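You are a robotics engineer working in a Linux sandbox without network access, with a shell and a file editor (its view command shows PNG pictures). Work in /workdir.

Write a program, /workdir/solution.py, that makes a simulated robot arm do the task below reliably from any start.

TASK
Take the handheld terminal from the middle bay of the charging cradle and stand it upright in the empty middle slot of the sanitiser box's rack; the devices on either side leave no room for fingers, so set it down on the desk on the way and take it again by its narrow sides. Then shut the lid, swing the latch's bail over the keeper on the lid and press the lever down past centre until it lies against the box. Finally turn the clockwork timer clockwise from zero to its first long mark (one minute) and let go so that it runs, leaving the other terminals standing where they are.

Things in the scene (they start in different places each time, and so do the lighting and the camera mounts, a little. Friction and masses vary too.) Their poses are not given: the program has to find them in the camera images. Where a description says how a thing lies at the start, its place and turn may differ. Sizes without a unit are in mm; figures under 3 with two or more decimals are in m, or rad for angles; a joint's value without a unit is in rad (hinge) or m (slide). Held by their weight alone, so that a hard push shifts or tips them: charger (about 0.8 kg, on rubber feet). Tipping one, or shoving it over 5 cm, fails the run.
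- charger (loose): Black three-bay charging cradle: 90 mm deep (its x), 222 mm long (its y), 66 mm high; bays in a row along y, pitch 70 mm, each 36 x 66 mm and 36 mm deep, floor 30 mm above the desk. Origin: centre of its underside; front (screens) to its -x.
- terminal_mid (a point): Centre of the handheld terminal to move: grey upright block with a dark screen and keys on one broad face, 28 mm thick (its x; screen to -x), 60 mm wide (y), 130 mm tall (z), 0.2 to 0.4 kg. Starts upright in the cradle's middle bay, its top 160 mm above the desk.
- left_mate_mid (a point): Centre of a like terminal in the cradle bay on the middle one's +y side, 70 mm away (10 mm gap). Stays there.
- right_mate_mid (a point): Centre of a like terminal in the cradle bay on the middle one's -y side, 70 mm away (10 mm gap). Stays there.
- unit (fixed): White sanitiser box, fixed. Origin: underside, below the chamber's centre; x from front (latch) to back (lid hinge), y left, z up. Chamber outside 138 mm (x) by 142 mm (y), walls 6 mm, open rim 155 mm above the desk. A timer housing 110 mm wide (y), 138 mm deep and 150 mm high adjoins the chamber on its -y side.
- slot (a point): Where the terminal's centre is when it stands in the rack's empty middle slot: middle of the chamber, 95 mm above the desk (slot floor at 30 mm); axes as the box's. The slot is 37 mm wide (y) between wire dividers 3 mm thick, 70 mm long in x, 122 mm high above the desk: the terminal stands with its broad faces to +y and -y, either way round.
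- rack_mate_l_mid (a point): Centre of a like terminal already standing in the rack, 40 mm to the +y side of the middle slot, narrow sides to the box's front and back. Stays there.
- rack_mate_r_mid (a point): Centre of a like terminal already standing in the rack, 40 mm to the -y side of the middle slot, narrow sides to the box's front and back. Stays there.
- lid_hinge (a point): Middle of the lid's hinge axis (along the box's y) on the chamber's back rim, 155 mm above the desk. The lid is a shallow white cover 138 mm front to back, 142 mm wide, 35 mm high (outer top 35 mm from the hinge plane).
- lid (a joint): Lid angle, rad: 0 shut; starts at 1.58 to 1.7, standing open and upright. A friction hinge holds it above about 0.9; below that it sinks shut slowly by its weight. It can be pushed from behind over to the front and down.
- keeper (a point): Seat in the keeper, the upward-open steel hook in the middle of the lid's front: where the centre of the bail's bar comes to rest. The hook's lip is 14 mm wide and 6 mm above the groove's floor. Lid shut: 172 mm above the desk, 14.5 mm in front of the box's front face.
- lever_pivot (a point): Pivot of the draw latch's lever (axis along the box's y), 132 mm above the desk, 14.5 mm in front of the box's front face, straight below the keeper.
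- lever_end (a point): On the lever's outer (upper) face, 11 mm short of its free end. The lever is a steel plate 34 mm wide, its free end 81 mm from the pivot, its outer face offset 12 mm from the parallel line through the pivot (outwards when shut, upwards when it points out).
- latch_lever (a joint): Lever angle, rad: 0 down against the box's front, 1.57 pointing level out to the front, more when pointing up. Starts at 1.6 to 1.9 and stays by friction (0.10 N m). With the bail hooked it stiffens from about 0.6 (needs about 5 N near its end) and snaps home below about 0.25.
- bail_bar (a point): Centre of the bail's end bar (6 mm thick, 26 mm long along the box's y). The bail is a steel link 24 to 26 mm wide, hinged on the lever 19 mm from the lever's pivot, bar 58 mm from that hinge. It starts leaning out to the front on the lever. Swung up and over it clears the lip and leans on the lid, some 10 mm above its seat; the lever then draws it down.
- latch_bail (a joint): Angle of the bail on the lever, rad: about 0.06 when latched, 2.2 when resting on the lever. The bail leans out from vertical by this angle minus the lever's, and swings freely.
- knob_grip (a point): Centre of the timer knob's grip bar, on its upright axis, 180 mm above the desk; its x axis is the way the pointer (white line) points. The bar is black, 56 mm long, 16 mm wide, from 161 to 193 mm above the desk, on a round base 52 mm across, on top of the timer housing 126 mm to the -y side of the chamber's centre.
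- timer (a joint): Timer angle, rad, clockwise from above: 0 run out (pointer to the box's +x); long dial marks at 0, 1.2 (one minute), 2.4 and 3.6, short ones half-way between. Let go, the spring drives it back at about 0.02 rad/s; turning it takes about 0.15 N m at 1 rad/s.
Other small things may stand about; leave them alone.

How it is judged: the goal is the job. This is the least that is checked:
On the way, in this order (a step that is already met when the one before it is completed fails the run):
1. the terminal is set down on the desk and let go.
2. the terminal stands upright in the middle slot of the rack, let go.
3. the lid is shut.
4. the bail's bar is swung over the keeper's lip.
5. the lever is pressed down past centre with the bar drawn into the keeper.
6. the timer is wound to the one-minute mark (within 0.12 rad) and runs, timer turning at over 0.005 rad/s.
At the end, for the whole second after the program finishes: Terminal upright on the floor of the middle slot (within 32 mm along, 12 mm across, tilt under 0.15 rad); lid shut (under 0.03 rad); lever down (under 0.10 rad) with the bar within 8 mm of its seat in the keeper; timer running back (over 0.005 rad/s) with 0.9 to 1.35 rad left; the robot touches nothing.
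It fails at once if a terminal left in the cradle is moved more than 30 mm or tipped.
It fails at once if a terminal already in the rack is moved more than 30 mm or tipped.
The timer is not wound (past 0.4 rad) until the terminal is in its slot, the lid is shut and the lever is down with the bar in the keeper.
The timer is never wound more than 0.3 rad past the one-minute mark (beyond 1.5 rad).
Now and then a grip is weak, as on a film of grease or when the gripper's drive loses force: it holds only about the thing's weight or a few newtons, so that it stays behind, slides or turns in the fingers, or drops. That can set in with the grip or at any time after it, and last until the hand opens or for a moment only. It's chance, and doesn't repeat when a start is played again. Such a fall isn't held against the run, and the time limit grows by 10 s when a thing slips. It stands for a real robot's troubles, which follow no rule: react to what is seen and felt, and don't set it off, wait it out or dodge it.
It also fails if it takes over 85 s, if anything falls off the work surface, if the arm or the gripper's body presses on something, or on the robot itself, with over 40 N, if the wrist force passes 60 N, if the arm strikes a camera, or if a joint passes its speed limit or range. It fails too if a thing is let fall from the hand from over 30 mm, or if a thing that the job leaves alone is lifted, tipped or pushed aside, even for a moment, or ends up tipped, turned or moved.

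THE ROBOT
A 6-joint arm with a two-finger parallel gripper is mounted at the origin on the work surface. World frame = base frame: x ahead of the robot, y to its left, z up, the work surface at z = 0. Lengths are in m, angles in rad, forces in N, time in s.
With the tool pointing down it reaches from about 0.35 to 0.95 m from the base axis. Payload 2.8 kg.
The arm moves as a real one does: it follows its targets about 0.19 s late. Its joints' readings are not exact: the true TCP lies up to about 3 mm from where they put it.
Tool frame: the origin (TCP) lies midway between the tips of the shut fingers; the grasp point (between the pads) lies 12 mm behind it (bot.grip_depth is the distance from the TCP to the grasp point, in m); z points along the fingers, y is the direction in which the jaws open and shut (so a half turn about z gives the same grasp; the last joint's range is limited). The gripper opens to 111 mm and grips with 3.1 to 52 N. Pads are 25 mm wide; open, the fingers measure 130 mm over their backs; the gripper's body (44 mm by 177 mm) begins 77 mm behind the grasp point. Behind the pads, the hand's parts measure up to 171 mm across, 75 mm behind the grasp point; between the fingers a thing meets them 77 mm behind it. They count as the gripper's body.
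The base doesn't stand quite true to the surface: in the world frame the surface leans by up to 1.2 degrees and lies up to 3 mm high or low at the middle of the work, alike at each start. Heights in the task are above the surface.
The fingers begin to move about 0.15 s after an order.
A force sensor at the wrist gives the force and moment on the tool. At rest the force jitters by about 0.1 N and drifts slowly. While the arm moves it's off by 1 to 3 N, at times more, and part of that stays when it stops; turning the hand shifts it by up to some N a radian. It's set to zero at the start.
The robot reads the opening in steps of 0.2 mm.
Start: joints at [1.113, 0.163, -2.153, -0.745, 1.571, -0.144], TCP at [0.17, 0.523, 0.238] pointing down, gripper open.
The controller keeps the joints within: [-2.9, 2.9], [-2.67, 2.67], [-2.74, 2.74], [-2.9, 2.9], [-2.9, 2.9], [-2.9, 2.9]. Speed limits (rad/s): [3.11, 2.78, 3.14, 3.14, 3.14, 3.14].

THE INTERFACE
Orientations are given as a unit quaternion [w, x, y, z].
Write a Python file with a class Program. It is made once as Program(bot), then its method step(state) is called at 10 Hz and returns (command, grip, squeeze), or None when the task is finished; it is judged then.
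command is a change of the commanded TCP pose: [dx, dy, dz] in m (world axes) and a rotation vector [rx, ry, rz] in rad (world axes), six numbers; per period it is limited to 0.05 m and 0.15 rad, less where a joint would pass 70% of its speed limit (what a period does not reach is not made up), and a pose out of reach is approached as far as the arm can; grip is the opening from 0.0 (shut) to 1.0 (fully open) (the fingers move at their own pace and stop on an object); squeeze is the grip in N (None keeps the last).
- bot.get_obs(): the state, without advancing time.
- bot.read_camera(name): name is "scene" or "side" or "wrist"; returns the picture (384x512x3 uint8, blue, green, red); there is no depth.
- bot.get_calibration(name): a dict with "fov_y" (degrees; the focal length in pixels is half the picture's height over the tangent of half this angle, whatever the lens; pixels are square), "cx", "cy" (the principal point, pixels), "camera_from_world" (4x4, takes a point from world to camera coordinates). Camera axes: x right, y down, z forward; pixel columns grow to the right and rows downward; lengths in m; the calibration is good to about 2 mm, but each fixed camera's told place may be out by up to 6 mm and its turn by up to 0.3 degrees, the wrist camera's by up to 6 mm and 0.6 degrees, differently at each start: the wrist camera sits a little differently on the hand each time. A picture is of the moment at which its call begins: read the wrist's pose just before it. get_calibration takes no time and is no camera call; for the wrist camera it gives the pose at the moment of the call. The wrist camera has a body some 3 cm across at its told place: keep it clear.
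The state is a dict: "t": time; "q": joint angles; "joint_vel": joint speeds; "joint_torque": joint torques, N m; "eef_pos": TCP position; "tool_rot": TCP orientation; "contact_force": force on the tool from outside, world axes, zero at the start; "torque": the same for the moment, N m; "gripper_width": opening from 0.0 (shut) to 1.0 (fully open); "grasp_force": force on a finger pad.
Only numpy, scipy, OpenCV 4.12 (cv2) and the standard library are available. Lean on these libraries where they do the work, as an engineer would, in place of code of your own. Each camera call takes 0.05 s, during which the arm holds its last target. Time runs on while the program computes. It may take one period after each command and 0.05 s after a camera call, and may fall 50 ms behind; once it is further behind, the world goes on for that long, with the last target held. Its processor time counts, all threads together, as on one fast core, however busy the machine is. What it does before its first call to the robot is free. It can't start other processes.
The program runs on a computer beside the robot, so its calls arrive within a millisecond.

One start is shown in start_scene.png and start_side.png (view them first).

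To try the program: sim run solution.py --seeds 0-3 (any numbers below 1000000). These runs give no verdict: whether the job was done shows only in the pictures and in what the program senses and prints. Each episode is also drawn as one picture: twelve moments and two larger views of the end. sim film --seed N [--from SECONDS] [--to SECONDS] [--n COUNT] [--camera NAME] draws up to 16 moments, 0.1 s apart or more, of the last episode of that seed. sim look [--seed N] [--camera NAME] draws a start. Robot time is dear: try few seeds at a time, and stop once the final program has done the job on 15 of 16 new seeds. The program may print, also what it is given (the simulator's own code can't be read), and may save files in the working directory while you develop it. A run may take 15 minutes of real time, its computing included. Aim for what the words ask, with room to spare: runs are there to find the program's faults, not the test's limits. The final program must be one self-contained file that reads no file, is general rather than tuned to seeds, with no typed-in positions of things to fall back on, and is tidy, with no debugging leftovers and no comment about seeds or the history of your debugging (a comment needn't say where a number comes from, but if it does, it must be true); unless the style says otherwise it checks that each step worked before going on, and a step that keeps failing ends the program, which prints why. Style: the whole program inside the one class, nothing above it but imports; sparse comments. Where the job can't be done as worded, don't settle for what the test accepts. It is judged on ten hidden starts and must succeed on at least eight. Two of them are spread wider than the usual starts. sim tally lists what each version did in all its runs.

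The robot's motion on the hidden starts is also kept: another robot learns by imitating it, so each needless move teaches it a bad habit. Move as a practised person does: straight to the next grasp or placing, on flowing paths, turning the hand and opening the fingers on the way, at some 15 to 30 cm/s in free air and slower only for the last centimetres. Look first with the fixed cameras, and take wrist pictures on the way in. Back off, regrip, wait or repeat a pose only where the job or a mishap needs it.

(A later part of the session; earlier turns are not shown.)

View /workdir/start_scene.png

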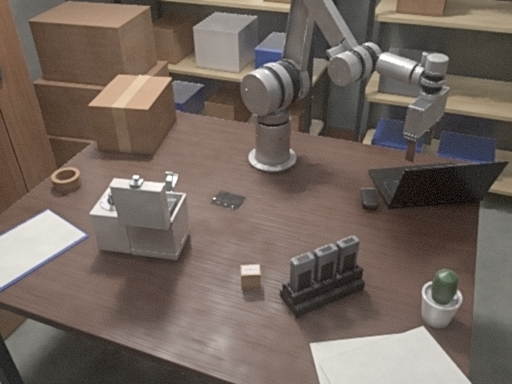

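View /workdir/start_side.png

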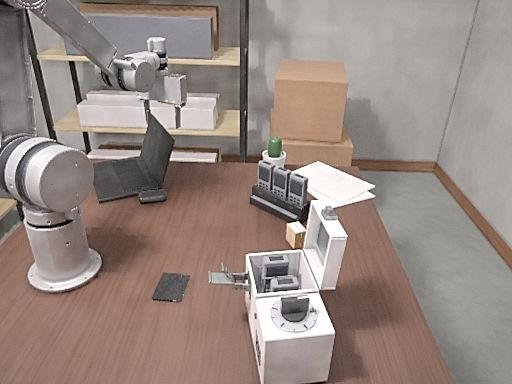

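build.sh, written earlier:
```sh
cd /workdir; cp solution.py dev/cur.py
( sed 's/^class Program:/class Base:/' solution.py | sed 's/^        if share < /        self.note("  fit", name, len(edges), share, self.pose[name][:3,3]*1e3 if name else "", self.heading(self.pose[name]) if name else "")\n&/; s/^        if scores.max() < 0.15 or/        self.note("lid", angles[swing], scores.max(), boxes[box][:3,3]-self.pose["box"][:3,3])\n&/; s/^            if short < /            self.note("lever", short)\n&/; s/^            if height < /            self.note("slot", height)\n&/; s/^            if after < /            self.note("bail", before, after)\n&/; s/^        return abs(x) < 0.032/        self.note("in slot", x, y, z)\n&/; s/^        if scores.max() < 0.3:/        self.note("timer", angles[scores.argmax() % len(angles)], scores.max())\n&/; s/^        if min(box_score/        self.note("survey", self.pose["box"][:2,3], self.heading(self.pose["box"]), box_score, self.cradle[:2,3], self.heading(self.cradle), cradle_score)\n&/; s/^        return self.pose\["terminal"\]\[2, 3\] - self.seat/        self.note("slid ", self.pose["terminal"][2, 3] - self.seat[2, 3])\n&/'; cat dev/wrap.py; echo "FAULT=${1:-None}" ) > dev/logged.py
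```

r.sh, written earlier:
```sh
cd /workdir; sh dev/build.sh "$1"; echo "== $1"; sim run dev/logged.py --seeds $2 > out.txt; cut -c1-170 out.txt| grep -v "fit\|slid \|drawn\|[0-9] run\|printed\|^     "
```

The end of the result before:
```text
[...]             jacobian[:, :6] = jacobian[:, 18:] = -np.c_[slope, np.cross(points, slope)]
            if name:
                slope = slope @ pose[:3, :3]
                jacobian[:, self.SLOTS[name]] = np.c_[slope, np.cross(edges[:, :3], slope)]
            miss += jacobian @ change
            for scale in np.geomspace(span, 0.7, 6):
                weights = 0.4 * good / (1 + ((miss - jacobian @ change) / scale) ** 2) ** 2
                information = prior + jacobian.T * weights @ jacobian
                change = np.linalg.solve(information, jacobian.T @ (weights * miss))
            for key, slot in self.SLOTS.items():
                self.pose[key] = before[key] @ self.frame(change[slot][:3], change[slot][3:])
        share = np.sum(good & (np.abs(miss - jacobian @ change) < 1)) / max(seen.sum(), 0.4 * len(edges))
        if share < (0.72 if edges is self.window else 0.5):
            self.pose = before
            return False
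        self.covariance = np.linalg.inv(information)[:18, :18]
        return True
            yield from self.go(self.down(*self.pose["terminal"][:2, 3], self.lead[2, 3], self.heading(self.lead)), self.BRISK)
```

```bash
cd /workdir && cat -n solution.py | sed -n 1,450p
```

```bash
cd /workdir && cat -n solution.py | sed -n 451,900p; cat dev/build.sh dev/r.sh dev/wrap.py
```

```text
     1	from collections import deque
     2	from itertools import product
     3	from types import SimpleNamespace
     4	
     5	import cv2
     6	import numpy as np
     7	from scipy.spatial.transform import Rotation
     8	
     9	
    10	class Program:
    11	    """Moves a terminal from its cradle to the sanitiser, latches the lid and winds the timer.
    12	
    13	    Poses are 4x4 matrices in the desk frame: the world frame leant so that the desk is z = 0.
    14	    A terminal's origin is the centre of its underside. The steps are generators that yield once a period.
    15	    """
    16	
    17	    DESK_LEAN, DESK_HEIGHT = (0.001, -0.0135, 0), -0.0078
    18	    BRIGHT, GREY, GREEN = range(3)
    19	    SLOTS = {"camera": slice(0, 6), "box": slice(6, 12), "terminal": slice(12, 18)}
    20	    STROKE, SQUEEZE = 0.111, 16.0
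    21	    THICK, WIDE, TALL, BITE = 0.028, 0.060, 0.130, 0.032
    22	    FAST, BRISK, SLOW, CREEP = 0.28, 0.17, 0.08, 0.015
    23	    TURN, TILT = 1.4, 0.7
    24	    DOWN = np.array([0.0, 0.0, -1.0])
    25	    MINUTE = 1.2
    26	    TRIES = 3
    27	
    28	    class Failure(Exception):
    29	        """The job cannot be finished."""
    30	
    31	    class Mishap(Exception):
    32	        """The terminal is not where it should be and has to be found again."""
    33	
    34	    def __init__(self, bot):
    35	        cv2.setNumThreads(1)
    36	        self.desk = self.frame((0, 0, self.DESK_HEIGHT), self.DESK_LEAN)
    37	        self.build_models()
    38	        self.pose = {name: np.eye(4) for name in self.SLOTS}
    39	        self.covariance = np.eye(18) * 1e-4
    40	        self.expect("camera", np.eye(4), [0.0035] * 3 + [0.006] * 3)
    41	        self.bot = bot
    42	        self.lead = self.sent = self.hand_of(bot.get_obs())
    43	        self.trail = deque([self.lead] * 3, maxlen=3)
    44	        self.forces = deque(maxlen=4)
    45	        self.opening, self.squeeze, self.held_width = self.STROKE, self.SQUEEZE, None
    46	        self.overview = self.clutter = self.cradle = self.last_rest = self.seat = None
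    47	        self.job = self.work()
    48	
    49	    def step(self, state):
    50	        self.hand, self.width = self.hand_of(state), state["gripper_width"] * self.STROKE
    51	        self.pad_force = state["grasp_force"]
    52	        self.forces.append(np.asarray(state["contact_force"]) @ self.desk[:3, :3])
    53	        try:
    54	            next(self.job)
    55	        except StopIteration:
    56	            return None
    57	        except self.Failure as reason:
    58	            print(f"Stopped at {state['t']:.1f} s: {reason}")
    59	            return None
    60	        return self.command(), self.opening / self.STROKE, self.squeeze
    61	
    62	    # The job
    63	
    64	    def work(self):
    65	        self.survey()
    66	        yield from self.move_terminal()
    67	        yield from self.shut_lid()
    68	        yield from self.swing_bail()
    69	        yield from self.press_lever()
    70	        yield from self.wind_timer()
    71	
    72	    def survey(self):
    73	        self.overview = [self.look("scene"), self.look("side")]
    74	        self.pose["box"], box_score = self.locate(self.overview, self.box_outline)
    75	        self.cradle, cradle_score = self.locate(self.overview, self.cradle_outline)
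    76	        if min(box_score, cradle_score) < 0.12:
    77	            raise self.Failure("the fixed cameras do not show both the box and the cradle")
    78	        self.pose["terminal"] = self.shifted(self.cradle, z=0.030)
    79	        self.clutter = self.map_clutter()
    80	
    81	    def room(self, points):
    82	        """Level distance from each point to the nearest part of the cradle or box that stands as high."""
    83	        box = self.pose["box"]
    84	        blocks = [(self.cradle, (0, 0), (0.045, 0.111), 0.066), (self.cradle, (0, 0), (0.016, 0.102), 0.160),
    85	                  (box, (0, -0.055), (0.069, 0.126), 0.160), (box, (0.095, 0), (0.027, 0.071), 0.315),
    86	                  (box, (-0.115, 0), (0.050, 0.017), 0.195)]
    87	        distances = []
    88	        for pose, centre, half, height in blocks:
    89	            local = self.carry(np.linalg.inv(pose), points)
    90	            beside = np.linalg.norm(np.maximum(np.abs(local[:, :2] - centre) - half, 0), axis=1)
    91	            distances.append(np.where(local[:, 2] < height + 0.005, beside, np.inf))
    92	        return np.min(distances, axis=0)
    93	
    94	    def map_clutter(self):
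    95	        """Desk points, and how far the colour within 7 cm of each departs from bare desk in both fixed views."""
    96	        x, y = np.meshgrid(np.arange(0.2, 0.8, 0.005), np.arange(-0.3, 0.6, 0.005))
    97	        points, oddness = np.dstack([x, y, 0 * x]), []
    98	        for view in self.overview:
    99	            u, v = self.pixels(view, self.carry(view.told, points)).transpose(2, 0, 1)
   100	            colour = cv2.cvtColor(self.sample(view.picture, u, v), cv2.COLOR_BGR2Lab)
   101	            odd = (np.float32(colour) - cv2.medianBlur(colour, 51)) * (0.2, 1, 1)
   102	            oddness.append(cv2.blur(np.linalg.norm(odd, axis=2), (3, 3)))
   103	        disc = cv2.getStructuringElement(cv2.MORPH_ELLIPSE, (29, 29))
   104	        return points.reshape(-1, 3), cv2.dilate(np.minimum(*oddness), disc).ravel()
   105	
   106	    def free_spot(self):
   107	        """A bare place within reach before or behind the cradle, as near as may be to the way to the box."""
   108	        points, clutter = self.clutter
   109	        by_cradle, by_box = (self.carry(np.linalg.inv(pose), points) for pose in (self.cradle, self.pose["box"]))
   110	        way = np.linalg.norm(by_cradle, axis=1) + np.linalg.norm(by_box, axis=1)
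   111	        shortfalls = (0.085 - np.abs(by_cradle[:, 0]), 0.13 - by_box[:, 1],
   112	                      0.100 - self.room(points), 0.41 - np.linalg.norm(points, axis=1))
   113	        return points[np.argmin(way + 0.05 * np.clip(clutter - 4, 0, 12) + 50 * np.maximum(shortfalls, 0).sum(axis=0))]
   114	
   115	    # The terminal
   116	
   117	    def move_terminal(self):
   118	        yield from self.approach_cradle()
   119	        place = "cradle"
   120	        for _ in range(self.TRIES + 2):
   121	            try:
   122	                if place == "cradle":
   123	                    yield from self.take_from_cradle()
   124	                    yield from self.set_down()
   125	                    yield from self.turn_to_narrow_sides()
   126	                else:
   127	                    if place == "lying":
   128	                        yield from self.stand_up()
   129	                    yield from self.approach_standing()
   130	                yield from self.take(self.WIDE, "standing", 0.060)
   131	                yield from self.put_in_slot()
   132	                return
   133	            except self.Mishap as mishap:
   134	                print(f"Recovering: {mishap}")
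   135	                place = yield from self.find_terminal()
   136	                if place == "slot":
   137	                    return
   138	        raise self.Failure("the terminal keeps getting away")
   139	
   140	    def grasp_on(self, yaw, rise=0.0):
   141	        terminal = self.pose["terminal"]
   142	        return self.down(*self.carry(terminal, (0, 0, self.TALL - self.BITE + rise)), self.heading(terminal) + yaw)
   143	
   144	    def holding_at(self, terminal):
   145	        """The hand pose that puts the held terminal at the given pose; a slight turn in the fingers is ignored."""
   146	        seat = self.pose["terminal"].copy()
   147	        if np.linalg.norm(self.turn_between(self.seat, seat)) < 0.04:
   148	            seat[:3, :3] = self.seat[:3, :3]
   149	        return terminal @ np.linalg.inv(seat)
   150	
   151	    def approach_cradle(self):
   152	        self.opening = 0.066
   153	        hover = self.grasp_on(np.pi / 2, 0.115)
   154	        yield from self.go(self.shifted(self.blend(self.lead, hover, 0.7), z=0.025), self.FAST)
   155	        calibrated = self.calibrate(self.look())
   156	        yield from self.go(hover, self.FAST)
   157	        yield from self.go(self.shifted(hover, z=-0.03), self.BRISK)
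   158	        for _ in range(self.TRIES):
   159	            view, guess = self.look(), self.pose["terminal"]
   160	            calibrated = calibrated or self.calibrate(view)
   161	            if (self.sight(view, "terminal", self.windows, along=0.08)
   162	                    and np.linalg.norm(self.pose["terminal"][:3, 3] - guess[:3, 3]) < 0.025):
   163	                self.cradle = self.shifted(self.pose["terminal"], z=-0.030)
   164	                self.last_rest = "cradle", self.pose["terminal"]
   165	                return
   166	            yield from self.go(self.grasp_on(np.pi / 2, 0.10), self.BRISK)
   167	            yield from self.wait(3)
   168	        raise self.Failure("the wrist camera does not find the terminals in the cradle")
   169	
   170	    def take_from_cradle(self):
   171	        yield from self.go(self.grasp_on(np.pi / 2, 0.040), self.BRISK)
   172	        self.refine(self.look(), self.window, "terminal")
   173	        if not (yield from self.reach(self.grasp_on(np.pi / 2), 0.012)):
   174	            raise self.Mishap("the fingers landed on the terminal")
   175	        yield from self.take(self.THICK, "cradle", 0.068)
   176	
   177	    def take(self, width, place, rise):
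   178	        """Grips and lifts the upright terminal; while it is held, its pose is kept in the tool frame."""
   179	        support = self.pose["terminal"]
   180	        self.last_rest = place, support
   181	        if not (yield from self.grip(width, self.SQUEEZE)):
   182	            raise self.Mishap("the fingers did not shut on the terminal")
   183	        seat = np.linalg.inv(self.hand) @ support
   184	        top = self.carry(seat, (0, 0, self.TALL))
   185	        square = np.round(self.heading(seat) / (np.pi / 2)) * np.pi / 2
   186	        self.pose["terminal"] = self.seat = self.down(top[0], 0, top[2] + self.TALL, square)
   187	        self.held_width = self.width
   188	        yield from self.go(self.shifted(self.lead, z=rise), 0.15)
   189	        if self.measure_seat(self.look()) > 0.006:
   190	            yield from self.arrive(0.004)
   191	            self.measure_seat(self.look())
   192	            yield from self.lower([(self.holding_at(support), self.SLOW)])
   193	            raise self.Mishap("the terminal slid in the fingers")
   194	
   195	    def set_down(self):
   196	        halfway = (self.heading(self.cradle) + self.heading(self.pose["box"]) - np.pi / 2) / 2
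   197	        place = self.frame(self.free_spot(), (0, 0, halfway))
   198	        outwards = self.cradle[:3, 0] * np.sign((place[:3, 3] - self.cradle[:3, 3]) @ self.cradle[:3, 0])
   199	        yield from self.go(self.shifted(self.lead, *(0.068 * outwards)), self.BRISK)
   200	        yield from self.go(self.shifted(self.holding_at(place), z=0.065), self.FAST)
   201	        yield from self.go(self.shifted(self.holding_at(place), z=0.035), self.BRISK)
   202	        self.measure_seat(self.look())
   203	        yield from self.lower([(self.holding_at(place), self.SLOW)])
   204	        standing = self.hand @ self.pose["terminal"]
   205	        standing = self.frame((*standing[:2, 3], 0), (0, 0, self.heading(standing)))
   206	        self.last_rest = "standing", standing
   207	        yield from self.release(0.086, 0.040)
   208	        self.expect("terminal", standing, (0.0008, 0.003, 0.001, 0.003, 0.003, 0.01))
   209	        if not self.refine(self.look(), self.window, "terminal"):
   210	            raise self.Mishap("the terminal does not stand where it was put")
   211	
   212	    def turn_to_narrow_sides(self):
   213	        yield from self.go(self.grasp_on(0), self.SLOW)
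   214	        view = self.look()
   215	        self.refine(view, self.upright_edges(self.pose["terminal"], view), "terminal")
   216	
   217	    def in_rack(self, rise, x=-0.020, y=0.0):
   218	        """The hand pose over the slot; the terminal is forward and leant so that the hand clears the open lid."""
   219	        return self.holding_at(self.pose["box"] @ self.frame((x, y, 0.030 + rise), (0, -0.035, 0))
   220	                               @ self.frame(turn=(0, 0, -np.pi / 2 - self.heading(self.seat))))
   221	
   222	    def look_into_box(self):
   223	        view = self.look()
   224	        self.measure_seat(view)
   225	        self.hide_load(view)
   226	        return view
   227	
   228	    def put_in_slot(self):
   229	        behind_lid = self.carry(np.linalg.inv(self.pose["box"]), self.lead[:3, 3])[0] > 0.03
   230	        way = [self.in_rack(0.170, 0.0, 0.135)] * bool(behind_lid) + [self.in_rack(0.170, y=0.06)]
   231	        clear = self.blend(self.lead, way[0], 0.025 / max(np.linalg.norm(way[0][:2, 3] - self.lead[:2, 3]), 0.025))
   232	        clear[2, 3] = way[0][2, 3] - 0.015
   233	        for pose in [clear] + way:
   234	            yield from self.go(pose, self.FAST)
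   235	        yield from self.go(self.in_rack(0.165, y=0.012), self.BRISK)
   236	        for _ in range(self.TRIES):
   237	            if not self.sight(self.look_into_box(), "box", self.chamber):
   238	                yield from self.wait(2)
   239	                continue
   240	            yield from self.go(self.in_rack(0.135, y=0.003), self.SLOW)
   241	            self.sight(self.look_into_box(), "box", self.chamber)
   242	            height = yield from self.lower([(self.in_rack(0.115), self.SLOW), (self.in_rack(0.070), self.SLOW),
   243	                                            (self.in_rack(0.001, -0.0135), 0.12)])
   244	            if height < 0.035:
   245	                break
   246	            yield from self.go(self.in_rack(0.165), self.BRISK)
   247	            yield from self.arrive(0.008)
   248	        else:
   249	            raise self.Failure("the terminal does not go down into the slot")
   250	        yield from self.release(0.070, 0.064)
   251	        yield from self.go(self.shifted(self.lead, z=0.035), 0.12)
   252	        yield from self.go(self.shifted(self.lead, z=0.075), self.FAST)
   253	        if not self.in_slot(self.look()):
   254	            raise self.Mishap("the terminal is not seen standing in the slot")
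   255	
   256	    def in_slot(self, view):
   257	        middle = self.pose["box"] @ self.frame((0, 0, 0.030), (0, 0, -np.pi / 2))
   258	        poses = middle @ self.spread(0.010, 0.030, 0.002, (-0.08, 0, 0.08))
   259	        self.expect("terminal", self.search([view], self.window, poses, 0.002)[0],
   260	                    (0.003, 0.003, 0.01, 0.01, 0.01, 0.06))
   261	        if not self.refine(view, self.window, "terminal"):
   262	            return False
   263	        x, y, z = self.carry(np.linalg.inv(self.pose["box"]) @ self.pose["terminal"], (0, 0, self.TALL))
   264	        return abs(x) < 0.032 and abs(y) < 0.012 and abs(z - 0.160) < 0.008
   265	
   266	    # After a mishap
   267	
   268	    def find_terminal(self):
   269	        """Stops, lets go, backs off and looks; returns "cradle", "slot", "standing" or "lying"."""
   270	        self.lead = self.hand
   271	        self.trail.extend([self.lead] * 3)
   272	        yield from self.release(0.070, 0.064)
   273	        x, y, z = self.hand[:3, 3]
   274	        at_box = np.linalg.norm(self.pose["box"][:2, 3] - (x, y)) < 0.10
   275	        yield from self.go(self.shifted(self.lead, z=max((0.24 if at_box else 0.19) - z, 0.01)), self.BRISK)
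   276	        yield from self.arrive(0.008)
   277	        view = self.look()
   278	        if at_box and self.in_slot(view):
   279	            return "slot"
   280	        place, self.pose["terminal"] = self.last_rest
   281	        if np.hypot(*(self.pose["terminal"][:2, 3] - (x, y))) < 0.04 and self.sight(view, "terminal", self.window):
   282	            yield from self.go(self.down(*self.pose["terminal"][:2, 3], self.lead[2, 3], self.heading(self.lead)), self.BRISK)
   283	            return place
   284	        self.opening = 0.086
   285	        yield from self.go(self.shifted(self.lead, z=max(0.25 - self.lead[2, 3], 0)), self.FAST)
   286	        yield from self.go(self.down(x, y, 0.34, self.heading(self.pose["box"]) - 0.4), self.FAST)
   287	        yield from self.arrive(0.005)
   288	        self.pose["terminal"] = self.search_desk(x, y)
   289	        return "standing" if self.pose["terminal"][2, 2] > 0.5 else "lying"
   290	
   291	    def search_desk(self, x, y):
   292	        """The terminal's pose on the desk near (x, y), standing or lying on any long face."""
   293	        views = [self.look(name) for name in ("wrist", "scene", "side")]
   294	        grid = self.frame((x, y, 0)) @ self.spread(0.2, 0.2, 0.01, np.arange(0, np.pi, np.pi / 14))
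   295	        grid = grid[self.room(grid[:, :3, 3]) > 0.01]
   296	        fallen = self.frame((-self.TALL / 2, 0, 0), (0, np.pi / 2, 0))
   297	        rests = (np.eye(4), self.shifted(fallen, z=self.THICK / 2),
   298	                 self.shifted(fallen, z=self.WIDE / 2) @ self.frame(turn=(0, 0, np.pi / 2)))
   299	        found = []
   300	        for rest in rests:
   301	            scores = sum(self.contrast(view, self.body, grid @ rest, 0.007) for view in views)
   302	            scores -= sum(np.maximum(self.contrast(view, self.body, grid @ rest, 0.007), 0) for view in self.overview)
   303	            for pose in grid[np.argsort(scores)[-4:]] @ rest:
   304	                found.append([self.match_outline(view, pose, 0.003) for view in views])
   305	        matches = max(found, key=lambda matches: sum(score for _, score in matches))
   306	        if np.mean([score for _, score in matches]) < 0.25:
   307	            raise self.Failure("the terminal cannot be found on the desk")
   308	        poses = [self.match_outline(view, pose, 0.001)[0] for view, (pose, _) in zip(views, matches)]
   309	        ways = [np.eye(4), self.frame(turn=(0, 0, np.pi))]
   310	        if poses[0][2, 2] < 0.5:
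   311	            ways += [self.frame((0, 0, self.TALL), (np.pi, 0, 0)) @ way for way in ways]
   312	        return poses[0] @ max(ways, key=lambda way: sum(self.marks_seen(view, pose @ way)
   313	                                                        for view, pose in zip(views, poses)))
   314	
   315	    def need_room(self, hands):
   316	        fingers = list(product((-0.013, 0.013), (-0.052, 0.052), (0,)))
   317	        body = list(product((-0.022, 0.022), np.linspace(-0.089, 0.089, 9), (-0.087, -0.163)))
   318	        for hand in hands:
   319	            wrist = self.carry(hand, [(0, 0, -0.232), (0, 0, -0.30)])
   320	            if (self.room(self.carry(hand, fingers + body)).min() < 0.002
   321	                    or self.room(wrist - (0, 0, 0.04)).min() < 0.05 or np.hypot(*wrist[0, :2]) < 0.36):
   322	                raise self.Failure("the terminal has fallen where the hand cannot get at it")
   323	
   324	    def nearer_half_turn(self, yaw):
   325	        return 0.0 if np.cos(yaw - self.heading(self.lead)) > 0 else np.pi
   326	
   327	    def approach_standing(self):
   328	        yaw = self.nearer_half_turn(self.heading(self.pose["terminal"]))
   329	        self.need_room([self.grasp_on(yaw)])
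   330	        self.opening = 0.086
   331	        if self.lead[2, 3] > 0.21:
   332	            yield from self.go(self.grasp_on(yaw, 0.115), self.FAST)
   333	        yield from self.go(self.grasp_on(yaw, 0.06), self.BRISK)
   334	        yield from self.arrive(0.015)
   335	        if not self.sight(self.look(), "terminal", self.window):
   336	            raise self.Mishap("the terminal is not seen standing")
   337	        if not (yield from self.reach(self.grasp_on(yaw), 0.008)):
   338	            raise self.Mishap("the fingers landed on the terminal")
   339	
   340	    def stand_up(self):
   341	        """Pinches the lying terminal lightly near its top and swings it up about its bottom edge.
   342	
   343	        It turns between the pads while its weight or the desk can turn it; in between, the hand tilts with it.
   344	        """
   345	        def swung(angle):
   346	            foot, along = self.pose["terminal"][:3, 3] * (1, 1, 0), self.pose["terminal"][:3, 2]
   347	            return self.frame(foot, np.cross(self.DOWN, along) * angle) @ self.frame(-foot) @ self.pose["terminal"]
   348	
   349	        def pinch(angle, rise=0.0):
   350	            lying = self.pose["terminal"]
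   351	            point = self.carry(lying, (0, 0, self.TALL - 0.018)) + (0, 0, thickness / 2 - 0.012)
   352	            point = self.carry(swung(angle) @ np.linalg.inv(lying), point) + (0, 0, rise - 0.003 * angle)
   353	            return (self.frame(point, (0, 0, np.arctan2(lying[1, 2], lying[0, 2])))
   354	                    @ self.down(0, 0, 0, flip, np.clip(angle - 0.65, 0, 0.7)) @ self.frame((0, 0, 0.012)))
   355	        thickness = 2 * self.pose["terminal"][2, 3]
   356	        width = self.THICK + self.WIDE - thickness
   357	        flip = self.nearer_half_turn(np.arctan2(self.pose["terminal"][1, 2], self.pose["terminal"][0, 2]))
   358	        angles = np.linspace(0, np.pi / 2, 14)
   359	        self.need_room([pinch(angle) for angle in angles])
   360	        yield from self.go(pinch(0, 0.2), self.FAST)
   361	        yield from self.go(pinch(0, 0.07), self.BRISK)
   362	        self.pose["terminal"], _ = self.match_outline(self.look(), self.pose["terminal"], 0.002)
   363	        if not ((yield from self.reach(pinch(0), 0.004)) and (yield from self.grip(width, 3.2))):
   364	            raise self.Mishap("the fingers did not shut on the fallen terminal")
   365	        for angle in angles[1:]:
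   366	            yield from self.go(pinch(angle), self.SLOW)
   367	        yield from self.wait(4)
   368	        yield from self.release(0.086, width + 0.012)
   369	        self.pose["terminal"] = swung(np.pi / 2)
   370	        self.last_rest = "standing", self.pose["terminal"]
   371	        yield from self.go(self.lead @ self.frame((0, 0, -0.08)), self.BRISK)
   372	
   373	    # Lid, latch and timer, in the box's frame
   374	
   375	    def at_box(self, x, z, tilt=0.0, yaw=0.0, y=0.0):
   376	        return self.pose["box"] @ self.down(x, y, z, yaw, tilt)
   377	
   378	    def lid_is_shut(self, view):
   379	        """Measures the lid's angle; the edges of a shut lid also correct the box's pose."""
   380	        angles = np.arange(-0.04, 0.3, 0.01)
   381	        swings = np.array([self.frame((0.069, 0, 0.155), (0, angle, 0)) @ self.frame((-0.069, 0, -0.155))
   382	                           for angle in angles])
   383	        boxes = self.pose["box"] @ self.spread(0.009, 0.004, 0.001, [0])
   384	        scores = self.contrast(view, self.lid, (boxes[:, None] @ swings).reshape(-1, 4, 4), 0.0007)
   385	        box, swing = divmod(scores.argmax(), len(angles))
   386	        if scores.max() < 0.15 or angles[swing] > 0.025:
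   387	            return False
   388	        self.pose["box"] = boxes[box]
   389	        self.loosen("box", (0.002, 0.002, 0.0005, 0, 0, 0))
   390	        self.refine(view, self.lid, "box")
   391	        return True
   392	
   393	    def shut_lid(self):
   394	        def on_lid(angle):
   395	            cos, sin = np.cos(angle), np.sin(angle)
   396	            return self.at_box(0.0815 - 0.112 * cos + 0.035 * sin, 0.155 + 0.112 * sin + 0.035 * cos)
   397	        self.opening = 0.0
   398	        yield from self.go(self.at_box(0.015, 0.328, yaw=-1.15), self.FAST)
   399	        for _ in range(self.TRIES):
   400	            yield from self.go(self.at_box(0.138, 0.330, yaw=-0.47), self.FAST)
   401	            yield from self.go(self.at_box(0.152, 0.268), self.BRISK)
   402	            for angle in np.arange(1.7, 0.15, -0.15):
   403	                yield from self.go(on_lid(angle), 0.18)
   404	            yield from self.go(self.at_box(-0.165, 0.212), 0.23)
   405	            if self.lid_is_shut(self.look()):
   406	                return
   407	            yield from self.go(self.at_box(-0.105, 0.225), self.SLOW)
   408	            yield from self.arrive(0.003)
   409	            if self.lid_is_shut(self.look()):
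   410	                yield from self.go(self.at_box(-0.165, 0.212), self.BRISK)
   411	                return
   412	            yield from self.go(self.at_box(-0.105, 0.335), self.FAST)
   413	        raise self.Failure("the lid does not shut")
   414	
   415	    def bail_marks(self, view):
   416	        """The sharpest step in brightness across the lever's plate: large while the bail leans over it."""
   417	        x, y = np.meshgrid(np.arange(-0.127, -0.111, 0.0005), np.linspace(-0.006, 0.006, 9))
   418	        points = self.carry(self.camera_from_desk(view) @ self.pose["box"], np.dstack([x, y, 0 * x + 0.18]))
   419	        profile = self.sample(view.maps[self.BRIGHT], *self.pixels(view, points).transpose(2, 0, 1)).mean(axis=0)
   420	        return np.abs(profile[2:] - profile[:-2]).max()
   421	
   422	    def swing_bail(self):
   423	        for _ in range(self.TRIES):
   424	            yield from self.go(self.at_box(-0.168, 0.169), 0.13)
   425	            before = self.bail_marks(self.look())
   426	            yield from self.go(self.at_box(-0.137, 0.169), 0.11)
   427	            yield from self.go(self.at_box(-0.097, 0.181), 0.11)
   428	            yield from self.wait(1)
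   429	            yield from self.go(self.at_box(-0.162, 0.186), self.BRISK)
   430	            yield from self.go(self.at_box(-0.156, 0.174), self.SLOW)
   431	            after = self.bail_marks(self.look())
   432	            if after < max(0.6 * before, 5):
   433	                return
   434	        raise self.Failure("the bail does not stay over the keeper")
   435	
   436	    def press_lever(self):
   437	        def on_lever(angle):
   438	            cos, sin, tilt = np.cos(angle), np.sin(angle), 0.17 * np.clip(1.3 - angle, 0, 1)
   439	            return self.at_box(-0.096 - 0.060 * sin - 0.012 * cos,
   440	                               0.132 - 0.060 * cos + 0.012 * sin - 0.0125 * tilt, tilt)
   441	        inwards = self.pose["box"][:3, 0]
   442	        for _ in range(self.TRIES):
   443	            jammed, home = self.resists(inwards, 16.0), self.resists(inwards, 6.0)
   444	            for angle in (1.7, 1.5, 1.3, 1.1, 0.92, 0.75, 0.58, 0.42, 0.28, 0.17, 0.10, 0.07):
   445	                if (yield from self.go(on_lever(angle), self.BRISK, jammed)):
   446	                    break
   447	            else:
   448	                yield from self.arrive(0.007, jammed)
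   449	                yield from self.go(on_lever(-0.10), 0.009, home)
   450	            self.halt(inwards)
```

```text
   451	            short = (on_lever(0)[:3, 3] - self.hand[:3, 3]) @ inwards
   452	            yield from self.go(self.at_box(-0.137, 0.09, 0.15), self.BRISK)
   453	            if short < 0.004:
   454	                return
   455	            yield from self.go(self.at_box(-0.190, 0.174), self.BRISK)
   456	        raise self.Failure("the lever does not go down against the box")
   457	
   458	    def timer_angle(self, view):
   459	        angles = np.arange(-0.1, 1.7, 0.015)
   460	        turns = np.array([self.frame((0, -0.126, 0), (0, 0, -angle)) for angle in angles])
   461	        boxes = self.pose["box"] @ self.spread(0.002, 0.002, 0.0005, [0])
   462	        scores = self.contrast(view, self.pointer, (boxes[:, None] @ turns).reshape(-1, 4, 4), 0.0005)
   463	        if scores.max() < 0.3:
   464	            raise self.Failure("the timer's pointer cannot be seen")
   465	        return angles[scores.argmax() % len(angles)]
   466	
   467	    def wind_timer(self):
   468	        def on_knob(angle, z):
   469	            return self.at_box(0, z, yaw=-angle, y=-0.126)
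   470	        angle, goal = 0.0, self.MINUTE + 0.045
   471	        yield from self.go(self.at_box(-0.120, 0.212, y=-0.045), self.FAST)
   472	        self.opening = 0.042
   473	        yield from self.go(on_knob(angle, 0.228), self.FAST)
   474	        yield from self.go(on_knob(angle, 0.205), self.BRISK)
   475	        self.loosen("box", (0.001, 0.001, 0.0005, 0, 0, 0))
   476	        self.refine(self.look(), self.dial, "box")
   477	        for _ in range(self.TRIES):
   478	            if (yield from self.reach(on_knob(angle, 0.171), 0.005)) and (yield from self.grip(0.016, 12.0)):
   479	                yield from self.go(on_knob(goal, 0.171), self.SLOW)
   480	                yield from self.wait(3)
   481	                angle = goal
   482	            yield from self.release(0.042, 0.019)
   483	            yield from self.go(on_knob(angle, 0.225), self.BRISK)
   484	            yield from self.arrive(0.012)
   485	            angle = self.timer_angle(self.look())
   486	            if abs(angle - self.MINUTE) < 0.08:
   487	                return
   488	            yield from self.go(on_knob(angle, 0.205), self.BRISK)
   489	        raise self.Failure("the timer does not stay at the one-minute mark")
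   490	
   491	    # Motion
   492	
   493	    def hand_of(self, state):
   494	        turn = Rotation.from_quat(state["tool_rot"], scalar_first=True).as_rotvec()
   495	        return np.linalg.inv(self.desk) @ self.frame(state["eef_pos"], turn)
   496	
   497	    def command(self):
   498	        """Follows the lead pose through a moving average, which rounds corners and eases starts and stops."""
   499	        self.trail.append(self.lead)
   500	        target = self.blend(self.blend(self.trail[0], self.trail[1], 1 / 2), self.trail[2], 1 / 3)
   501	        change = np.array([target[:3, 3] - self.sent[:3, 3], self.turn_between(self.sent, target)])
   502	        self.sent = target
   503	        return (change @ self.desk[:3, :3].T).ravel()
   504	
   505	    def wait(self, steps, until=None):
   506	        for _ in range(steps):
   507	            yield
   508	            if self.held_width and (self.pad_force < 0.2 or self.width < self.held_width - 0.004):
   509	                raise self.Mishap("the terminal slipped out of the fingers")
   510	            if until and until():
   511	                return True
   512	        return False
   513	
   514	    def go(self, pose, speed, until=None):
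   515	        """Leads the hand in a line to `pose` and returns without waiting for it; True if `until` cut it short."""
   516	        start, turn = self.lead, self.turn_between(self.lead, pose)
   517	        seconds = max(np.linalg.norm(pose[:3, 3] - start[:3, 3]) / speed,
   518	                      np.linalg.norm(turn) / self.TURN, np.linalg.norm(turn[:2]) / self.TILT)
   519	        steps = max(1, int(np.ceil(10 * seconds - 0.05)))
   520	        for count in range(1, steps + 1):
   521	            self.lead = self.blend(start, pose, count / steps)
   522	            if (yield from self.wait(1, until)):
   523	                return True
   524	        return False
   525	
   526	    def arrive(self, gap, until=lambda: False):
   527	        """Waits until the hand is within `gap` of the lead; True if `until` came first."""
   528	        def behind():
   529	            return np.linalg.norm(self.hand[:3, 3] - self.lead[:3, 3])
   530	        if not (yield from self.wait(8, lambda: behind() < gap or until())) and behind() > 0.006:
   531	            self.sent = self.hand  # the controller dropped part of a command: send it again
   532	            yield from self.wait(5, until)
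   533	        return until()
   534	
   535	    def resists(self, direction, newtons):
   536	        """A test for a force against `direction`, over and above what the sensor shows now."""
   537	        base = np.median(self.forces, axis=0)
   538	        return lambda: (base - self.forces[-1]) @ direction > newtons
   539	
   540	    def halt(self, direction):
   541	        """Takes back the part of the move along `direction` that the arm has not yet made."""
   542	        ahead = (self.lead[:3, 3] - self.hand[:3, 3]) @ direction
   543	        self.lead = self.shifted(self.lead, *(-ahead * direction))
   544	        self.trail.extend([self.lead] * 3)
   545	
   546	    def lower(self, path):
   547	        """Follows (pose, speed) pairs down and feels for the support at the last pose.
   548	
   549	        Returns how far above that pose the hand stopped.
   550	        """
   551	        end, blocked = path[-1][0], self.resists(self.DOWN, 6.0)
   552	        for pose, speed in path[:-1] + [(self.shifted(end, z=0.002), path[-1][1])]:
   553	            if (yield from self.go(pose, speed, blocked)):
   554	                break
   555	        else:
   556	            yield from self.go(self.shifted(end, z=-0.010), self.CREEP, self.resists(self.DOWN, 4.0))
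   557	        self.halt(self.DOWN)
   558	        return self.hand[2, 3] - end[2, 3]
   559	
   560	    def reach(self, pose, gap):
   561	        """Lowers the open fingers round something; False if they land on it."""
   562	        blocked = self.resists(self.DOWN, 7.0)
   563	        if (yield from self.go(pose, self.SLOW, blocked)) or (yield from self.arrive(gap, blocked)):
   564	            self.halt(self.DOWN)
   565	            return False
   566	        return True
   567	
   568	    def grip(self, width, squeeze):
   569	        """Shuts the fingers; True if they then hold something `width` across."""
   570	        self.opening, self.squeeze = 0.0, squeeze
   571	        yield from self.wait(2)
   572	        yield from self.wait(9, lambda: self.width < width - 0.005
   573	                             or (self.pad_force > 0.6 * squeeze and self.width < width + 0.002))
   574	        return abs(self.width - width) < 0.005
   575	
   576	    def release(self, opening, enough):
   577	        self.opening, self.squeeze, self.held_width = opening, self.SQUEEZE, None
   578	        yield from self.wait(12, lambda: self.width > enough)
   579	
   580	    # Geometry
   581	
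   582	    @staticmethod
   583	    def frame(position=(0, 0, 0), turn=(0, 0, 0)):
   584	        pose = np.eye(4)
   585	        pose[:3, :3] = Rotation.from_rotvec(turn).as_matrix()
   586	        pose[:3, 3] = position
   587	        return pose
   588	
   589	    def down(self, x, y, z, yaw=0.0, tilt=0.0):
   590	        """A hand pose pointing down, the fingers tilted towards +x."""
   591	        return (self.frame((x, y, z), (0, -tilt, 0)) @ self.frame(turn=(0, 0, yaw))
   592	                @ self.frame(turn=(np.pi, 0, 0)))
   593	
   594	    @staticmethod
   595	    def carry(pose, points):
   596	        return np.asarray(points) @ pose[:3, :3].T + pose[:3, 3]
   597	
   598	    @staticmethod
   599	    def shifted(pose, x=0.0, y=0.0, z=0.0):
   600	        pose = pose.copy()
   601	        pose[:3, 3] += x, y, z
   602	        return pose
   603	
   604	    @staticmethod
   605	    def heading(pose):
   606	        return np.arctan2(pose[1, 0], pose[0, 0])
   607	
   608	    @staticmethod
   609	    def turn_between(a, b):
   610	        return Rotation.from_matrix(b[:3, :3] @ a[:3, :3].T).as_rotvec()
   611	
   612	    def blend(self, a, b, share):
   613	        pose = self.frame(turn=share * self.turn_between(a, b)) @ a
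   614	        pose[:3, 3] = a[:3, 3] + share * (b[:3, 3] - a[:3, 3])
   615	        return pose
   616	
   617	    # Edge models: rows of point, direction, direction of the higher side, channel
   618	
   619	    @staticmethod
   620	    def edge(a, b, higher, channel, count):
   621	        a, span = np.asarray(a, float), np.subtract(b, a)
   622	        rest = np.r_[span / np.linalg.norm(span), higher, channel]
   623	        return np.array([np.r_[a + share * span, rest] for share in np.linspace(0.15, 0.85, count)])
   624	
   625	    def rectangle(self, centre, half_x, half_y, inside, channel, count, sides=range(4)):
   626	        """A level outline; sides are +x, +y, -x, -y and inside is the sign of the contrast."""
   627	        rows = []
   628	        for side in sides:
   629	            out = np.array([(1, 0, 0), (0, 1, 0), (-1, 0, 0), (0, -1, 0)][side])
   630	            middle = centre + out * (half_x, half_y, 0)
   631	            along = np.cross((0, 0, 1), out) * (half_x, half_y, 0)
   632	            rows.append(self.edge(middle - along, middle + along, -inside * out, channel, count))
   633	        return np.vstack(rows)
   634	
   635	    def cuboid(self, centre, half, spacing):
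   636	        """All twelve edges of a colourless block; those on its silhouette stand out against the desk."""
   637	        rows = []
   638	        for axis in np.eye(3):
   639	            for a, b in ((1, 1), (1, -1), (-1, 1), (-1, -1)):
   640	                out = a * np.roll(axis, 1) + b * np.roll(axis, 2)
   641	                middle, along = centre + out * half, axis * half
   642	                count = 1 + int(2 * along.sum() / spacing)
   643	                rows.append(self.edge(middle - along, middle + along, -out / np.sqrt(2), self.GREY, count))
   644	        return np.vstack(rows)
   645	
   646	    def moved(self, pose, edges):
   647	        turn = pose[:3, :3].T
   648	        return np.c_[self.carry(pose, edges[:, :3]), edges[:, 3:6] @ turn, edges[:, 6:9] @ turn, edges[:, 9]]
   649	
   650	    def build_models(self):
   651	        rect, bright, grey = self.rectangle, self.BRIGHT, self.GREY
   652	        bays = (-0.07, 0, 0.07)
   653	        self.window = rect((0, 0, self.TALL), 0.009, 0.017, -1, bright, 10)
   654	        self.windows = np.vstack([rect((0, y, self.TALL), 0.009, 0.017, -1, bright, 6) for y in bays])
   655	        self.battery = self.moved(self.frame((0.014, 0, 0.0545), (0, np.pi / 2, 0)),
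   656	                                  rect((0, 0, 0), 0.0405, 0.020, -1, bright, 8))
   657	        self.screen = self.moved(self.frame((-0.014, 0, 0.090), (0, np.pi / 2, 0)),
   658	                                 rect((0, 0, 0), 0.026, 0.025, -1, bright, 8))
   659	        self.body = self.cuboid((0, 0, 0.065), (0.0135, 0.0295, 0.0645), 0.02)
   660	        self.feet = rect((0, 0, 0.0036), 0.014, 0.030, 1, grey, 8)
   661	        self.cradle_outline = np.vstack(
   662	            [self.cuboid((0, 0, 0.113), (0.014, 0.100, 0.047), 0.04),
   663	             rect((0, 0, 0.003), 0.045, 0.111, -1, bright, 5)]
   664	            + [rect((0, y, 0.160), 0.014, 0.030, 1, bright, 2, (0, 2)) for y in bays]
   665	            + [self.edge((0.014, y + side * 0.019, 0.08), (0.014, y + side * 0.019, 0.125), (0, side, 0), bright, 2)
   666	               for y, side in product(bays, (-1, 1))]
   667	            + [self.edge((0.014, y - 0.02, 0.125), (0.014, y + 0.02, 0.125), (0, 0, 1), bright, 3) for y in bays])
   668	        self.box_outline = np.vstack([
   669	            self.cuboid((0, -0.055, 0.076), (0.069, 0.126, 0.076), 0.04),
   670	            self.cuboid((0.093, 0, 0.222), (0.018, 0.071, 0.069), 0.06),
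   671	            rect((0, -0.126, 0.150), 0.069, 0.055, 1, bright, 4, (0, 2, 3)),
   672	            rect((0, -0.126, 0.160), 0.026, 0.024, -1, bright, 3, (0, 2, 3))])
   673	        housing = rect((0, -0.126, 0.1465), 0.069, 0.0546, 1, bright, 10, (0, 2, 3))
   674	        self.chamber = np.vstack(
   675	            [rect((0, 0, 0.155), 0.0629, 0.0647, -1, bright, 12, (1, 3))]
   676	            + [rect((0, 0, 0.155), 0.069, 0.0712, 1, channel, 12, (1, 2)) for channel in (bright, grey)]
   677	            + [rect((0, -0.092, 0.1465), 0.069, 0.025, 1, channel, 8, (0, 2)) for channel in (bright, grey)]
   678	            + [rect((0, y, 0.160), 0.013, 0.009, -1, bright, 6, (1, 3)) for y in (-0.04, 0.04)])
   679	        self.lid = rect((0, 0, 0.1888), 0.069, 0.071, 1, bright, 24, (0, 1, 2, 3))
   680	        mark = rect((0.039, 0, 0.1525), 0.0056, 0.0011, -1, bright, 3)
   681	        self.dial = np.vstack([self.moved(self.frame((0, -0.126, 0), (0, 0, -minutes * self.MINUTE)), mark)
   682	                               for minutes in range(4)] + [housing])
   683	        self.pointer = np.vstack([rect((0.0157, 0, 0.1925), 0.011, 0.0019, 1, bright, 10, (1, 3)),
   684	                                  rect((0.0157, 0, 0.1925), 0.011, 0.0019, 1, bright, 2, (0, 2))])
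   685	
   686	    def pads(self, width):
   687	        rows = []
   688	        for y in (-width / 2 + 0.0004, width / 2 + 0.0003):
   689	            corner = (-0.0103, y, -0.002)
   690	            rows.append(self.edge((0.0125, y, -0.002), corner, (0, 0, -1), self.GREEN, 10))
   691	            rows.append(self.edge(corner, (-0.0103, y, -0.040), (1, 0, 0), self.GREEN, 10))
   692	        return np.vstack(rows)
   693	
   694	    # Vision
   695	
   696	    def look(self, name="wrist"):
   697	        state, calibration = self.bot.get_obs(), self.bot.get_calibration(name)
   698	        picture = self.bot.read_camera(name)
   699	        blue, green, red = cv2.split(cv2.GaussianBlur(picture.astype(np.float32), (0, 0), 0.7))
   700	        return SimpleNamespace(
   701	            picture=picture, on_wrist=name == "wrist", hand=self.hand_of(state),
   702	            width=state["gripper_width"] * self.STROKE,
   703	            told=np.array(calibration["camera_from_world"]) @ self.desk,
   704	            focal=len(picture) / 2 / np.tan(np.radians(calibration["fov_y"]) / 2),
   705	            centre=np.array([calibration["cx"], calibration["cy"]]),
   706	            maps=[60 * np.log(0.4 * blue + 0.6 * green + 15), 150 * (green - red) / (red + 20), green - red])
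   707	
   708	    def camera_from_desk(self, view):
   709	        return np.linalg.inv(self.pose["camera"]) @ view.told if view.on_wrist else view.told
   710	
   711	    @staticmethod
   712	    def pixels(view, points):
   713	        return points[..., :2] / np.maximum(points[..., 2:], 1e-3) * view.focal + view.centre
   714	
   715	    @staticmethod
   716	    def sample(image, u, v):
   717	        return cv2.remap(image, np.float32(u), np.float32(v), cv2.INTER_LINEAR, borderValue=np.nan)
   718	
   719	    def calibrate(self, view):
   720	        return self.refine(view, self.pads(view.width), in_hand=True, spans=(20, 10, 4, 2))
   721	
   722	    def sight(self, view, name, edges, along=0.025):
   723	        """Finds a standing thing in a wrist picture near where it is thought to be."""
   724	        guess = self.pose[name]
   725	        poses = guess @ self.spread(0.025, along, 0.0025, np.linspace(-0.2, 0.2, 11))
   726	        self.expect(name, self.search([view], edges[::2], poses, 0.003)[0], (0.006, 0.006, 0.0012, 0.003, 0.003, 0.15))
   727	        if self.refine(view, edges, name, spans=(5, 3, 2)):
   728	            return True
   729	        self.pose[name] = guess
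   730	        return False
   731	
   732	    def eye_in(self, pose, view):
   733	        return np.linalg.inv(self.camera_from_desk(view) @ pose)[:3, 3]
   734	
   735	    def marks_facing(self, eye):
   736	        shown = (eye[2] > self.TALL + 0.03, eye[0] > 0.045, eye[0] < -0.045)
   737	        return [marks for marks, facing in zip((self.window, self.battery, self.screen), shown) if facing]
   738	
   739	    def upright_edges(self, terminal, view):
   740	        eye = self.eye_in(terminal, view)
   741	        return np.vstack(self.marks_facing(eye) + [self.feet[self.feet[:, 6:8] @ eye[:2] < -0.045]])
   742	
   743	    def match_outline(self, view, terminal, step):
   744	        """The pose near `terminal` whose silhouette fits best, and its score."""
   745	        faces_shown = np.sum(self.body[:, 6:9] * (self.eye_in(terminal, view) - self.body[:, :3]) < -1e-6, axis=1)
   746	        middle = self.frame(self.carry(terminal, (0, 0, self.TALL / 2)))
   747	        moves = self.spread(5 * step, 5 * step, step, np.linspace(-60, 60, 9) * step)
   748	        return self.search([view], self.body[faces_shown == 1], middle @ moves @ np.linalg.inv(middle) @ terminal,
   749	                           0.001 + step)
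   750	
   751	    def marks_seen(self, view, terminal):
   752	        poses = self.spread(0.003, 0.003, 0.0015, [0]) @ terminal
   753	        return sum(self.search([view], marks, poses, 0.003)[1]
   754	                   for marks in self.marks_facing(self.eye_in(terminal, view)))
   755	
   756	    def measure_seat(self, view):
   757	        """Updates how the terminal sits in the fingers; returns how far it has slid down since it was gripped."""
   758	        def fits(pose):
   759	            self.expect("terminal", pose, (slack @ np.abs(self.seat[:3, :3])).ravel())
   760	            return self.refine(view, edges, "terminal", in_hand=True, spans=(5, 3, 2))
   761	        slack = np.array([(0.004, 0.0002, 0.004), (0.001, 0.04, 0.001)])
   762	        last = self.pose["terminal"]
   763	        edges = self.upright_edges(view.hand @ last, view)
   764	        if not fits(last):
   765	            turned = np.array([self.frame((0, 0, -0.016), (0, angle, 0)) @ self.shifted(last, z=0.016)
   766	                               for angle in np.linspace(-0.3, 0.3, 21)])
   767	            poses = np.vstack([self.frame((x, 0, z)) @ turned for x, z in
   768	                               product(np.linspace(-0.006, 0.006, 7), np.arange(-0.024, 0.031, 0.002))])
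   769	            if not fits(np.linalg.inv(view.hand) @ self.search([view], edges, view.hand @ poses, 0.002)[0]):
   770	                self.pose["terminal"] = last
   771	        return self.pose["terminal"][2, 3] - self.seat[2, 3]
   772	
   773	    def hide_load(self, view):
   774	        """Blanks the held terminal and the fingers beside it."""
   775	        corners = self.carry(self.pose["terminal"], list(product((-0.017, 0.017), (-0.033, 0.033), (0, self.TALL))))
   776	        fingers = list(product((-0.013, 0.013), (-0.040, 0.040), (-0.08, 0)))
   777	        for points in (corners, fingers):
   778	            outline = self.pixels(view, self.carry(self.camera_from_desk(view) @ view.hand, points))
   779	            for image in view.maps:
   780	                cv2.fillConvexPoly(image, cv2.convexHull(np.int32(outline)), np.nan)
   781	
   782	    def contrast(self, view, edges, poses, reach):
   783	        """How well each pose fits, -1 to 1, comparing the picture at `reach` to both sides of the edges."""
   784	        lens = np.array([[view.focal, 0, view.centre[0], 0], [0, view.focal, view.centre[1], 0], [0, 0, 1, 0]])
   785	        rows = np.float32(lens @ self.camera_from_desk(view) @ poses).transpose(1, 0, 2).copy()
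   786	        total = np.zeros(len(poses), np.float32)
   787	        for channel in np.unique(edges[:, 9]):
   788	            part = edges[edges[:, 9] == channel]
   789	            points = np.vstack([part[:, :3] + sign * reach * part[:, 6:9] for sign in (1, -1)])
   790	            points = np.float32(np.c_[points, np.ones(len(points))].T)
   791	            for first in range(0, len(poses), 1000):
   792	                u, v, w = rows[:, first:first + 1000] @ points
   793	                values = self.sample(view.maps[int(channel)], u / w, v / w)
   794	                step = cv2.patchNaNs(values[:, :len(part)] - values[:, len(part):])
   795	                total[first:first + 1000] += (step / (np.abs(step) + 8)).sum(axis=1)
   796	        return total / len(edges)
   797	
   798	    def spread(self, half_x, half_y, step, yaws):
   799	        """Level moves on a grid, each with every turn about the vertical."""
   800	        turned = np.array([self.frame(turn=(0, 0, yaw)) for yaw in yaws])
   801	        x, y = np.meshgrid(*(step * np.arange(-round(h / step), round(h / step) + 1) for h in (half_x, half_y)))
   802	        poses = np.repeat(turned[None], x.size, axis=0)
   803	        poses[..., 0, 3] += x.reshape(-1, 1)
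   804	        poses[..., 1, 3] += y.reshape(-1, 1)
   805	        return poses.reshape(-1, 4, 4)
   806	
   807	    def search(self, views, edges, poses, reach):
   808	        scores = np.mean([self.contrast(view, edges, poses, reach) for view in views], axis=0)
   809	        return poses[scores.argmax()], scores.max()
   810	
   811	    def locate(self, views, edges):
   812	        """Finds a thing standing anywhere in the work area with its front to the robot."""
   813	        poses = self.frame((0.56, 0.06, 0)) @ self.spread(0.26, 0.50, 0.016, np.linspace(-1.2, 1.2, 17))
   814	        scores = sum(self.contrast(view, edges, poses, 0.011) for view in views)
   815	        near = np.vstack([pose @ self.spread(0.008, 0.008, 0.004, np.linspace(-0.09, 0.09, 7))
   816	                          for pose in poses[np.argsort(scores)[-25:]]])
   817	        return self.search(views, edges, near, 0.006)
   818	
   819	    def expect(self, name, pose, spread):
   820	        slot = self.SLOTS[name]
   821	        self.pose[name] = pose
   822	        self.covariance[slot, :] = self.covariance[:, slot] = 0
   823	        self.covariance[slot, slot] = np.diag(np.square(spread))
   824	
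   825	    def loosen(self, name, spread):
   826	        slot = self.SLOTS[name]
   827	        self.covariance[slot, slot] += np.diag(np.square(spread))
   828	
   829	    def find_edges(self, view, edges, pose, span):
   830	        """The strongest step of the right sign within `span` pixels across each model edge."""
   831	        pose = self.camera_from_desk(view) @ pose
   832	        at, ahead, beside = (self.pixels(view, self.carry(pose, edges[:, :3] + 1e-3 * offset))
   833	                             for offset in (0, edges[:, 3:6], edges[:, 6:9]))
   834	        normals = (ahead - at)[:, ::-1] * (1, -1)
   835	        normals *= (np.sign(np.sum(normals * (beside - at), axis=1)) / np.linalg.norm(normals, axis=1))[:, None]
   836	        offsets = np.arange(-span - 1, span + 1.1, 0.25)
   837	        u, v = (at[:, None] + offsets[:, None] * normals[:, None]).transpose(2, 0, 1)
   838	        profiles = np.choose(edges[:, 9:].astype(int), [self.sample(image, u, v) for image in view.maps])
   839	        steps = np.nan_to_num(profiles[:, 8:] - profiles[:, :-8])
   840	        seen = np.isfinite(profiles).all(axis=1)
   841	        return at + offsets[4 + steps.argmax(axis=1), None] * normals, normals, seen, seen & (steps.max(axis=1) > 3)
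   842	
   843	    def refine(self, view, edges, name=None, in_hand=False, spans=(7, 4, 2, 2)):
   844	        """Iterated Kalman update of a thing's pose and the wrist camera's mounting from one picture.
   845	
   846	        Returns whether most of the visible edge points fit; if not, nothing is changed.
   847	        """
   848	        before, change = dict(self.pose), np.zeros(24)
   849	        prior = np.zeros((24, 24))
   850	        prior[:18, :18] = np.linalg.inv(self.covariance)
   851	        prior[18:, 18:] = np.diag(np.repeat((1e-5, 1e-5) if in_hand else (8e-4, 1.5e-3), 3) ** -2.0)
   852	        for span in spans:
   853	            pose = (view.hand if in_hand else np.eye(4)) @ self.pose.get(name, np.eye(4))
   854	            pose = np.linalg.inv(view.told) @ self.frame(-change[18:21], -change[21:]) @ view.told @ pose
   855	            found, normals, seen, good = self.find_edges(view, edges, pose, span)
   856	            pose = self.camera_from_desk(view) @ pose
   857	            points = self.carry(pose, edges[:, :3])
   858	            miss = np.sum((found - self.pixels(view, points)) * normals, axis=1)
   859	            slope = np.c_[normals, -np.sum(normals * points[:, :2], axis=1) / points[:, 2]] * view.focal / points[:, 2:]
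   860	            jacobian = np.zeros((len(edges), 24))
   861	            jacobian[:, :6] = jacobian[:, 18:] = -np.c_[slope, np.cross(points, slope)]
   862	            if name:
   863	                slope = slope @ pose[:3, :3]
   864	                jacobian[:, self.SLOTS[name]] = np.c_[slope, np.cross(edges[:, :3], slope)]
   865	            miss += jacobian @ change
   866	            for scale in np.geomspace(span, 0.7, 6):
   867	                weights = 0.4 * good / (1 + ((miss - jacobian @ change) / scale) ** 2) ** 2
   868	                information = prior + jacobian.T * weights @ jacobian
   869	                change = np.linalg.solve(information, jacobian.T @ (weights * miss))
   870	            for key, slot in self.SLOTS.items():
   871	                self.pose[key] = before[key] @ self.frame(change[slot][:3], change[slot][3:])
   872	        share = np.sum(good & (np.abs(miss - jacobian @ change) < 1)) / max(seen.sum(), 0.4 * len(edges))
   873	        if share < (0.72 if edges is self.window else 0.5):
   874	            self.pose = before
   875	            return False
   876	        self.covariance = np.linalg.inv(information)[:18, :18]
   877	        return True
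cd /workdir; cp solution.py dev/cur.py
( sed 's/^class Program:/class Base:/' solution.py | sed 's/^        if share < /        self.note("  fit", name, len(edges), share, self.pose[name][:3,3]*1e3 if name else "", self.heading(self.pose[name]) if name else "")\n&/; s/^        if scores.max() < 0.15 or/        self.note("lid", angles[swing], scores.max(), boxes[box][:3,3]-self.pose["box"][:3,3])\n&/; s/^            if short < /            self.note("lever", short)\n&/; s/^            if height < /            self.note("slot", height)\n&/; s/^            if after < /            self.note("bail", before, after)\n&/; s/^        return abs(x) < 0.032/        self.note("in slot", x, y, z)\n&/; s/^        if scores.max() < 0.3:/        self.note("timer", angles[scores.argmax() % len(angles)], scores.max())\n&/; s/^        if min(box_score/        self.note("survey", self.pose["box"][:2,3], self.heading(self.pose["box"]), box_score, self.cradle[:2,3], self.heading(self.cradle), cradle_score)\n&/; s/^        return self.pose\["terminal"\]\[2, 3\] - self.seat/        self.note("slid ", self.pose["terminal"][2, 3] - self.seat[2, 3])\n&/'; cat dev/wrap.py; echo "FAULT=${1:-None}" ) > dev/logged.py
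cd /workdir; sh dev/build.sh "$1"; echo "== $1"; sim run dev/logged.py --seeds $2 > out.txt; cut -c1-170 out.txt| grep -v "fit\|slid \|drawn\|[0-9] run\|printed\|^     "


import pickle, time
np.set_printoptions(precision=4,suppress=True,linewidth=200)
class Program(Base):
    def __init__(s,bot):
        s.t=0;s.id=f'{time.time():.3f}'[-9:];s.f=open(f'/workdir/data/run_{s.id}.pkl','wb');super().__init__(bot);print('id',s.id)
    def put(s,*a): pickle.dump(a,s.f);s.f.flush()
    def note(s,*a):
        a=[round(float(x),4) if isinstance(x,(float,np.floating)) else x for x in a];s.put('note',s.t,a);print(f'{s.t:.1f}',*a)
    def look(s,name='wrist'):
        v=super().look(name); d=dict(vars(v)); d.pop('maps'); s.put('pic',s.t,name,d,dict(s.pose)); return v
    def step(s,st):
        s.t=st['t'];r=super().step(st);s.put('log',st,s.hand,s.lead,s.sent,s.opening,dict(s.pose))
        if r is not None and FAULT and s.takes==FAULT[0] and s.held_width and s.t>s.t_take+FAULT[1] and s.faulted<FAULT[2]:
            s.faulted+=1; return r[0],(s.held_width+.004)/.111,r[2]
        return r
    takes=0;faulted=0;t_take=0
    def take(s,*a):
        s.takes+=1; s.t_take=s.t+.6; yield from super().take(*a)
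    def turn_to_narrow_sides(s):
        if FAULT and FAULT[0]=='topple':
            if FAULT[1]: yield from s.go(s.grasp_on(0),.1)
            yield from s.go(s.shifted(s.lead,z=.012),.1)
            yield from s.go(s.shifted(s.lead,*(s.pose['terminal'][:3,FAULT[1]]*FAULT[2])),.12)
            yield from s.wait(5)
            raise s.Mishap('toppled for a test')
        yield from super().turn_to_narrow_sides()
    def shut_lid(s):
        if FAULT: raise s.Failure('fault test over')
        yield from super().shut_lid()
    def work(s):
        yield from super().work()
        s.note('DONE')
        if not EPILOGUE: return
        yield from s.wait(10)
        s.timer_angle(s.look())
        yield from s.go(s.at_box(-.11,.25,yaw=-1.3,y=-.03),.25)
        yield from s.go(s.pose['box']@s.frame((-.115,.10,.15),(-.95,0,0))@s.down(0,0,0,-np.pi/2),.2)
        yield from s.wait(6)
        s.look()
EPILOGUE=True
```

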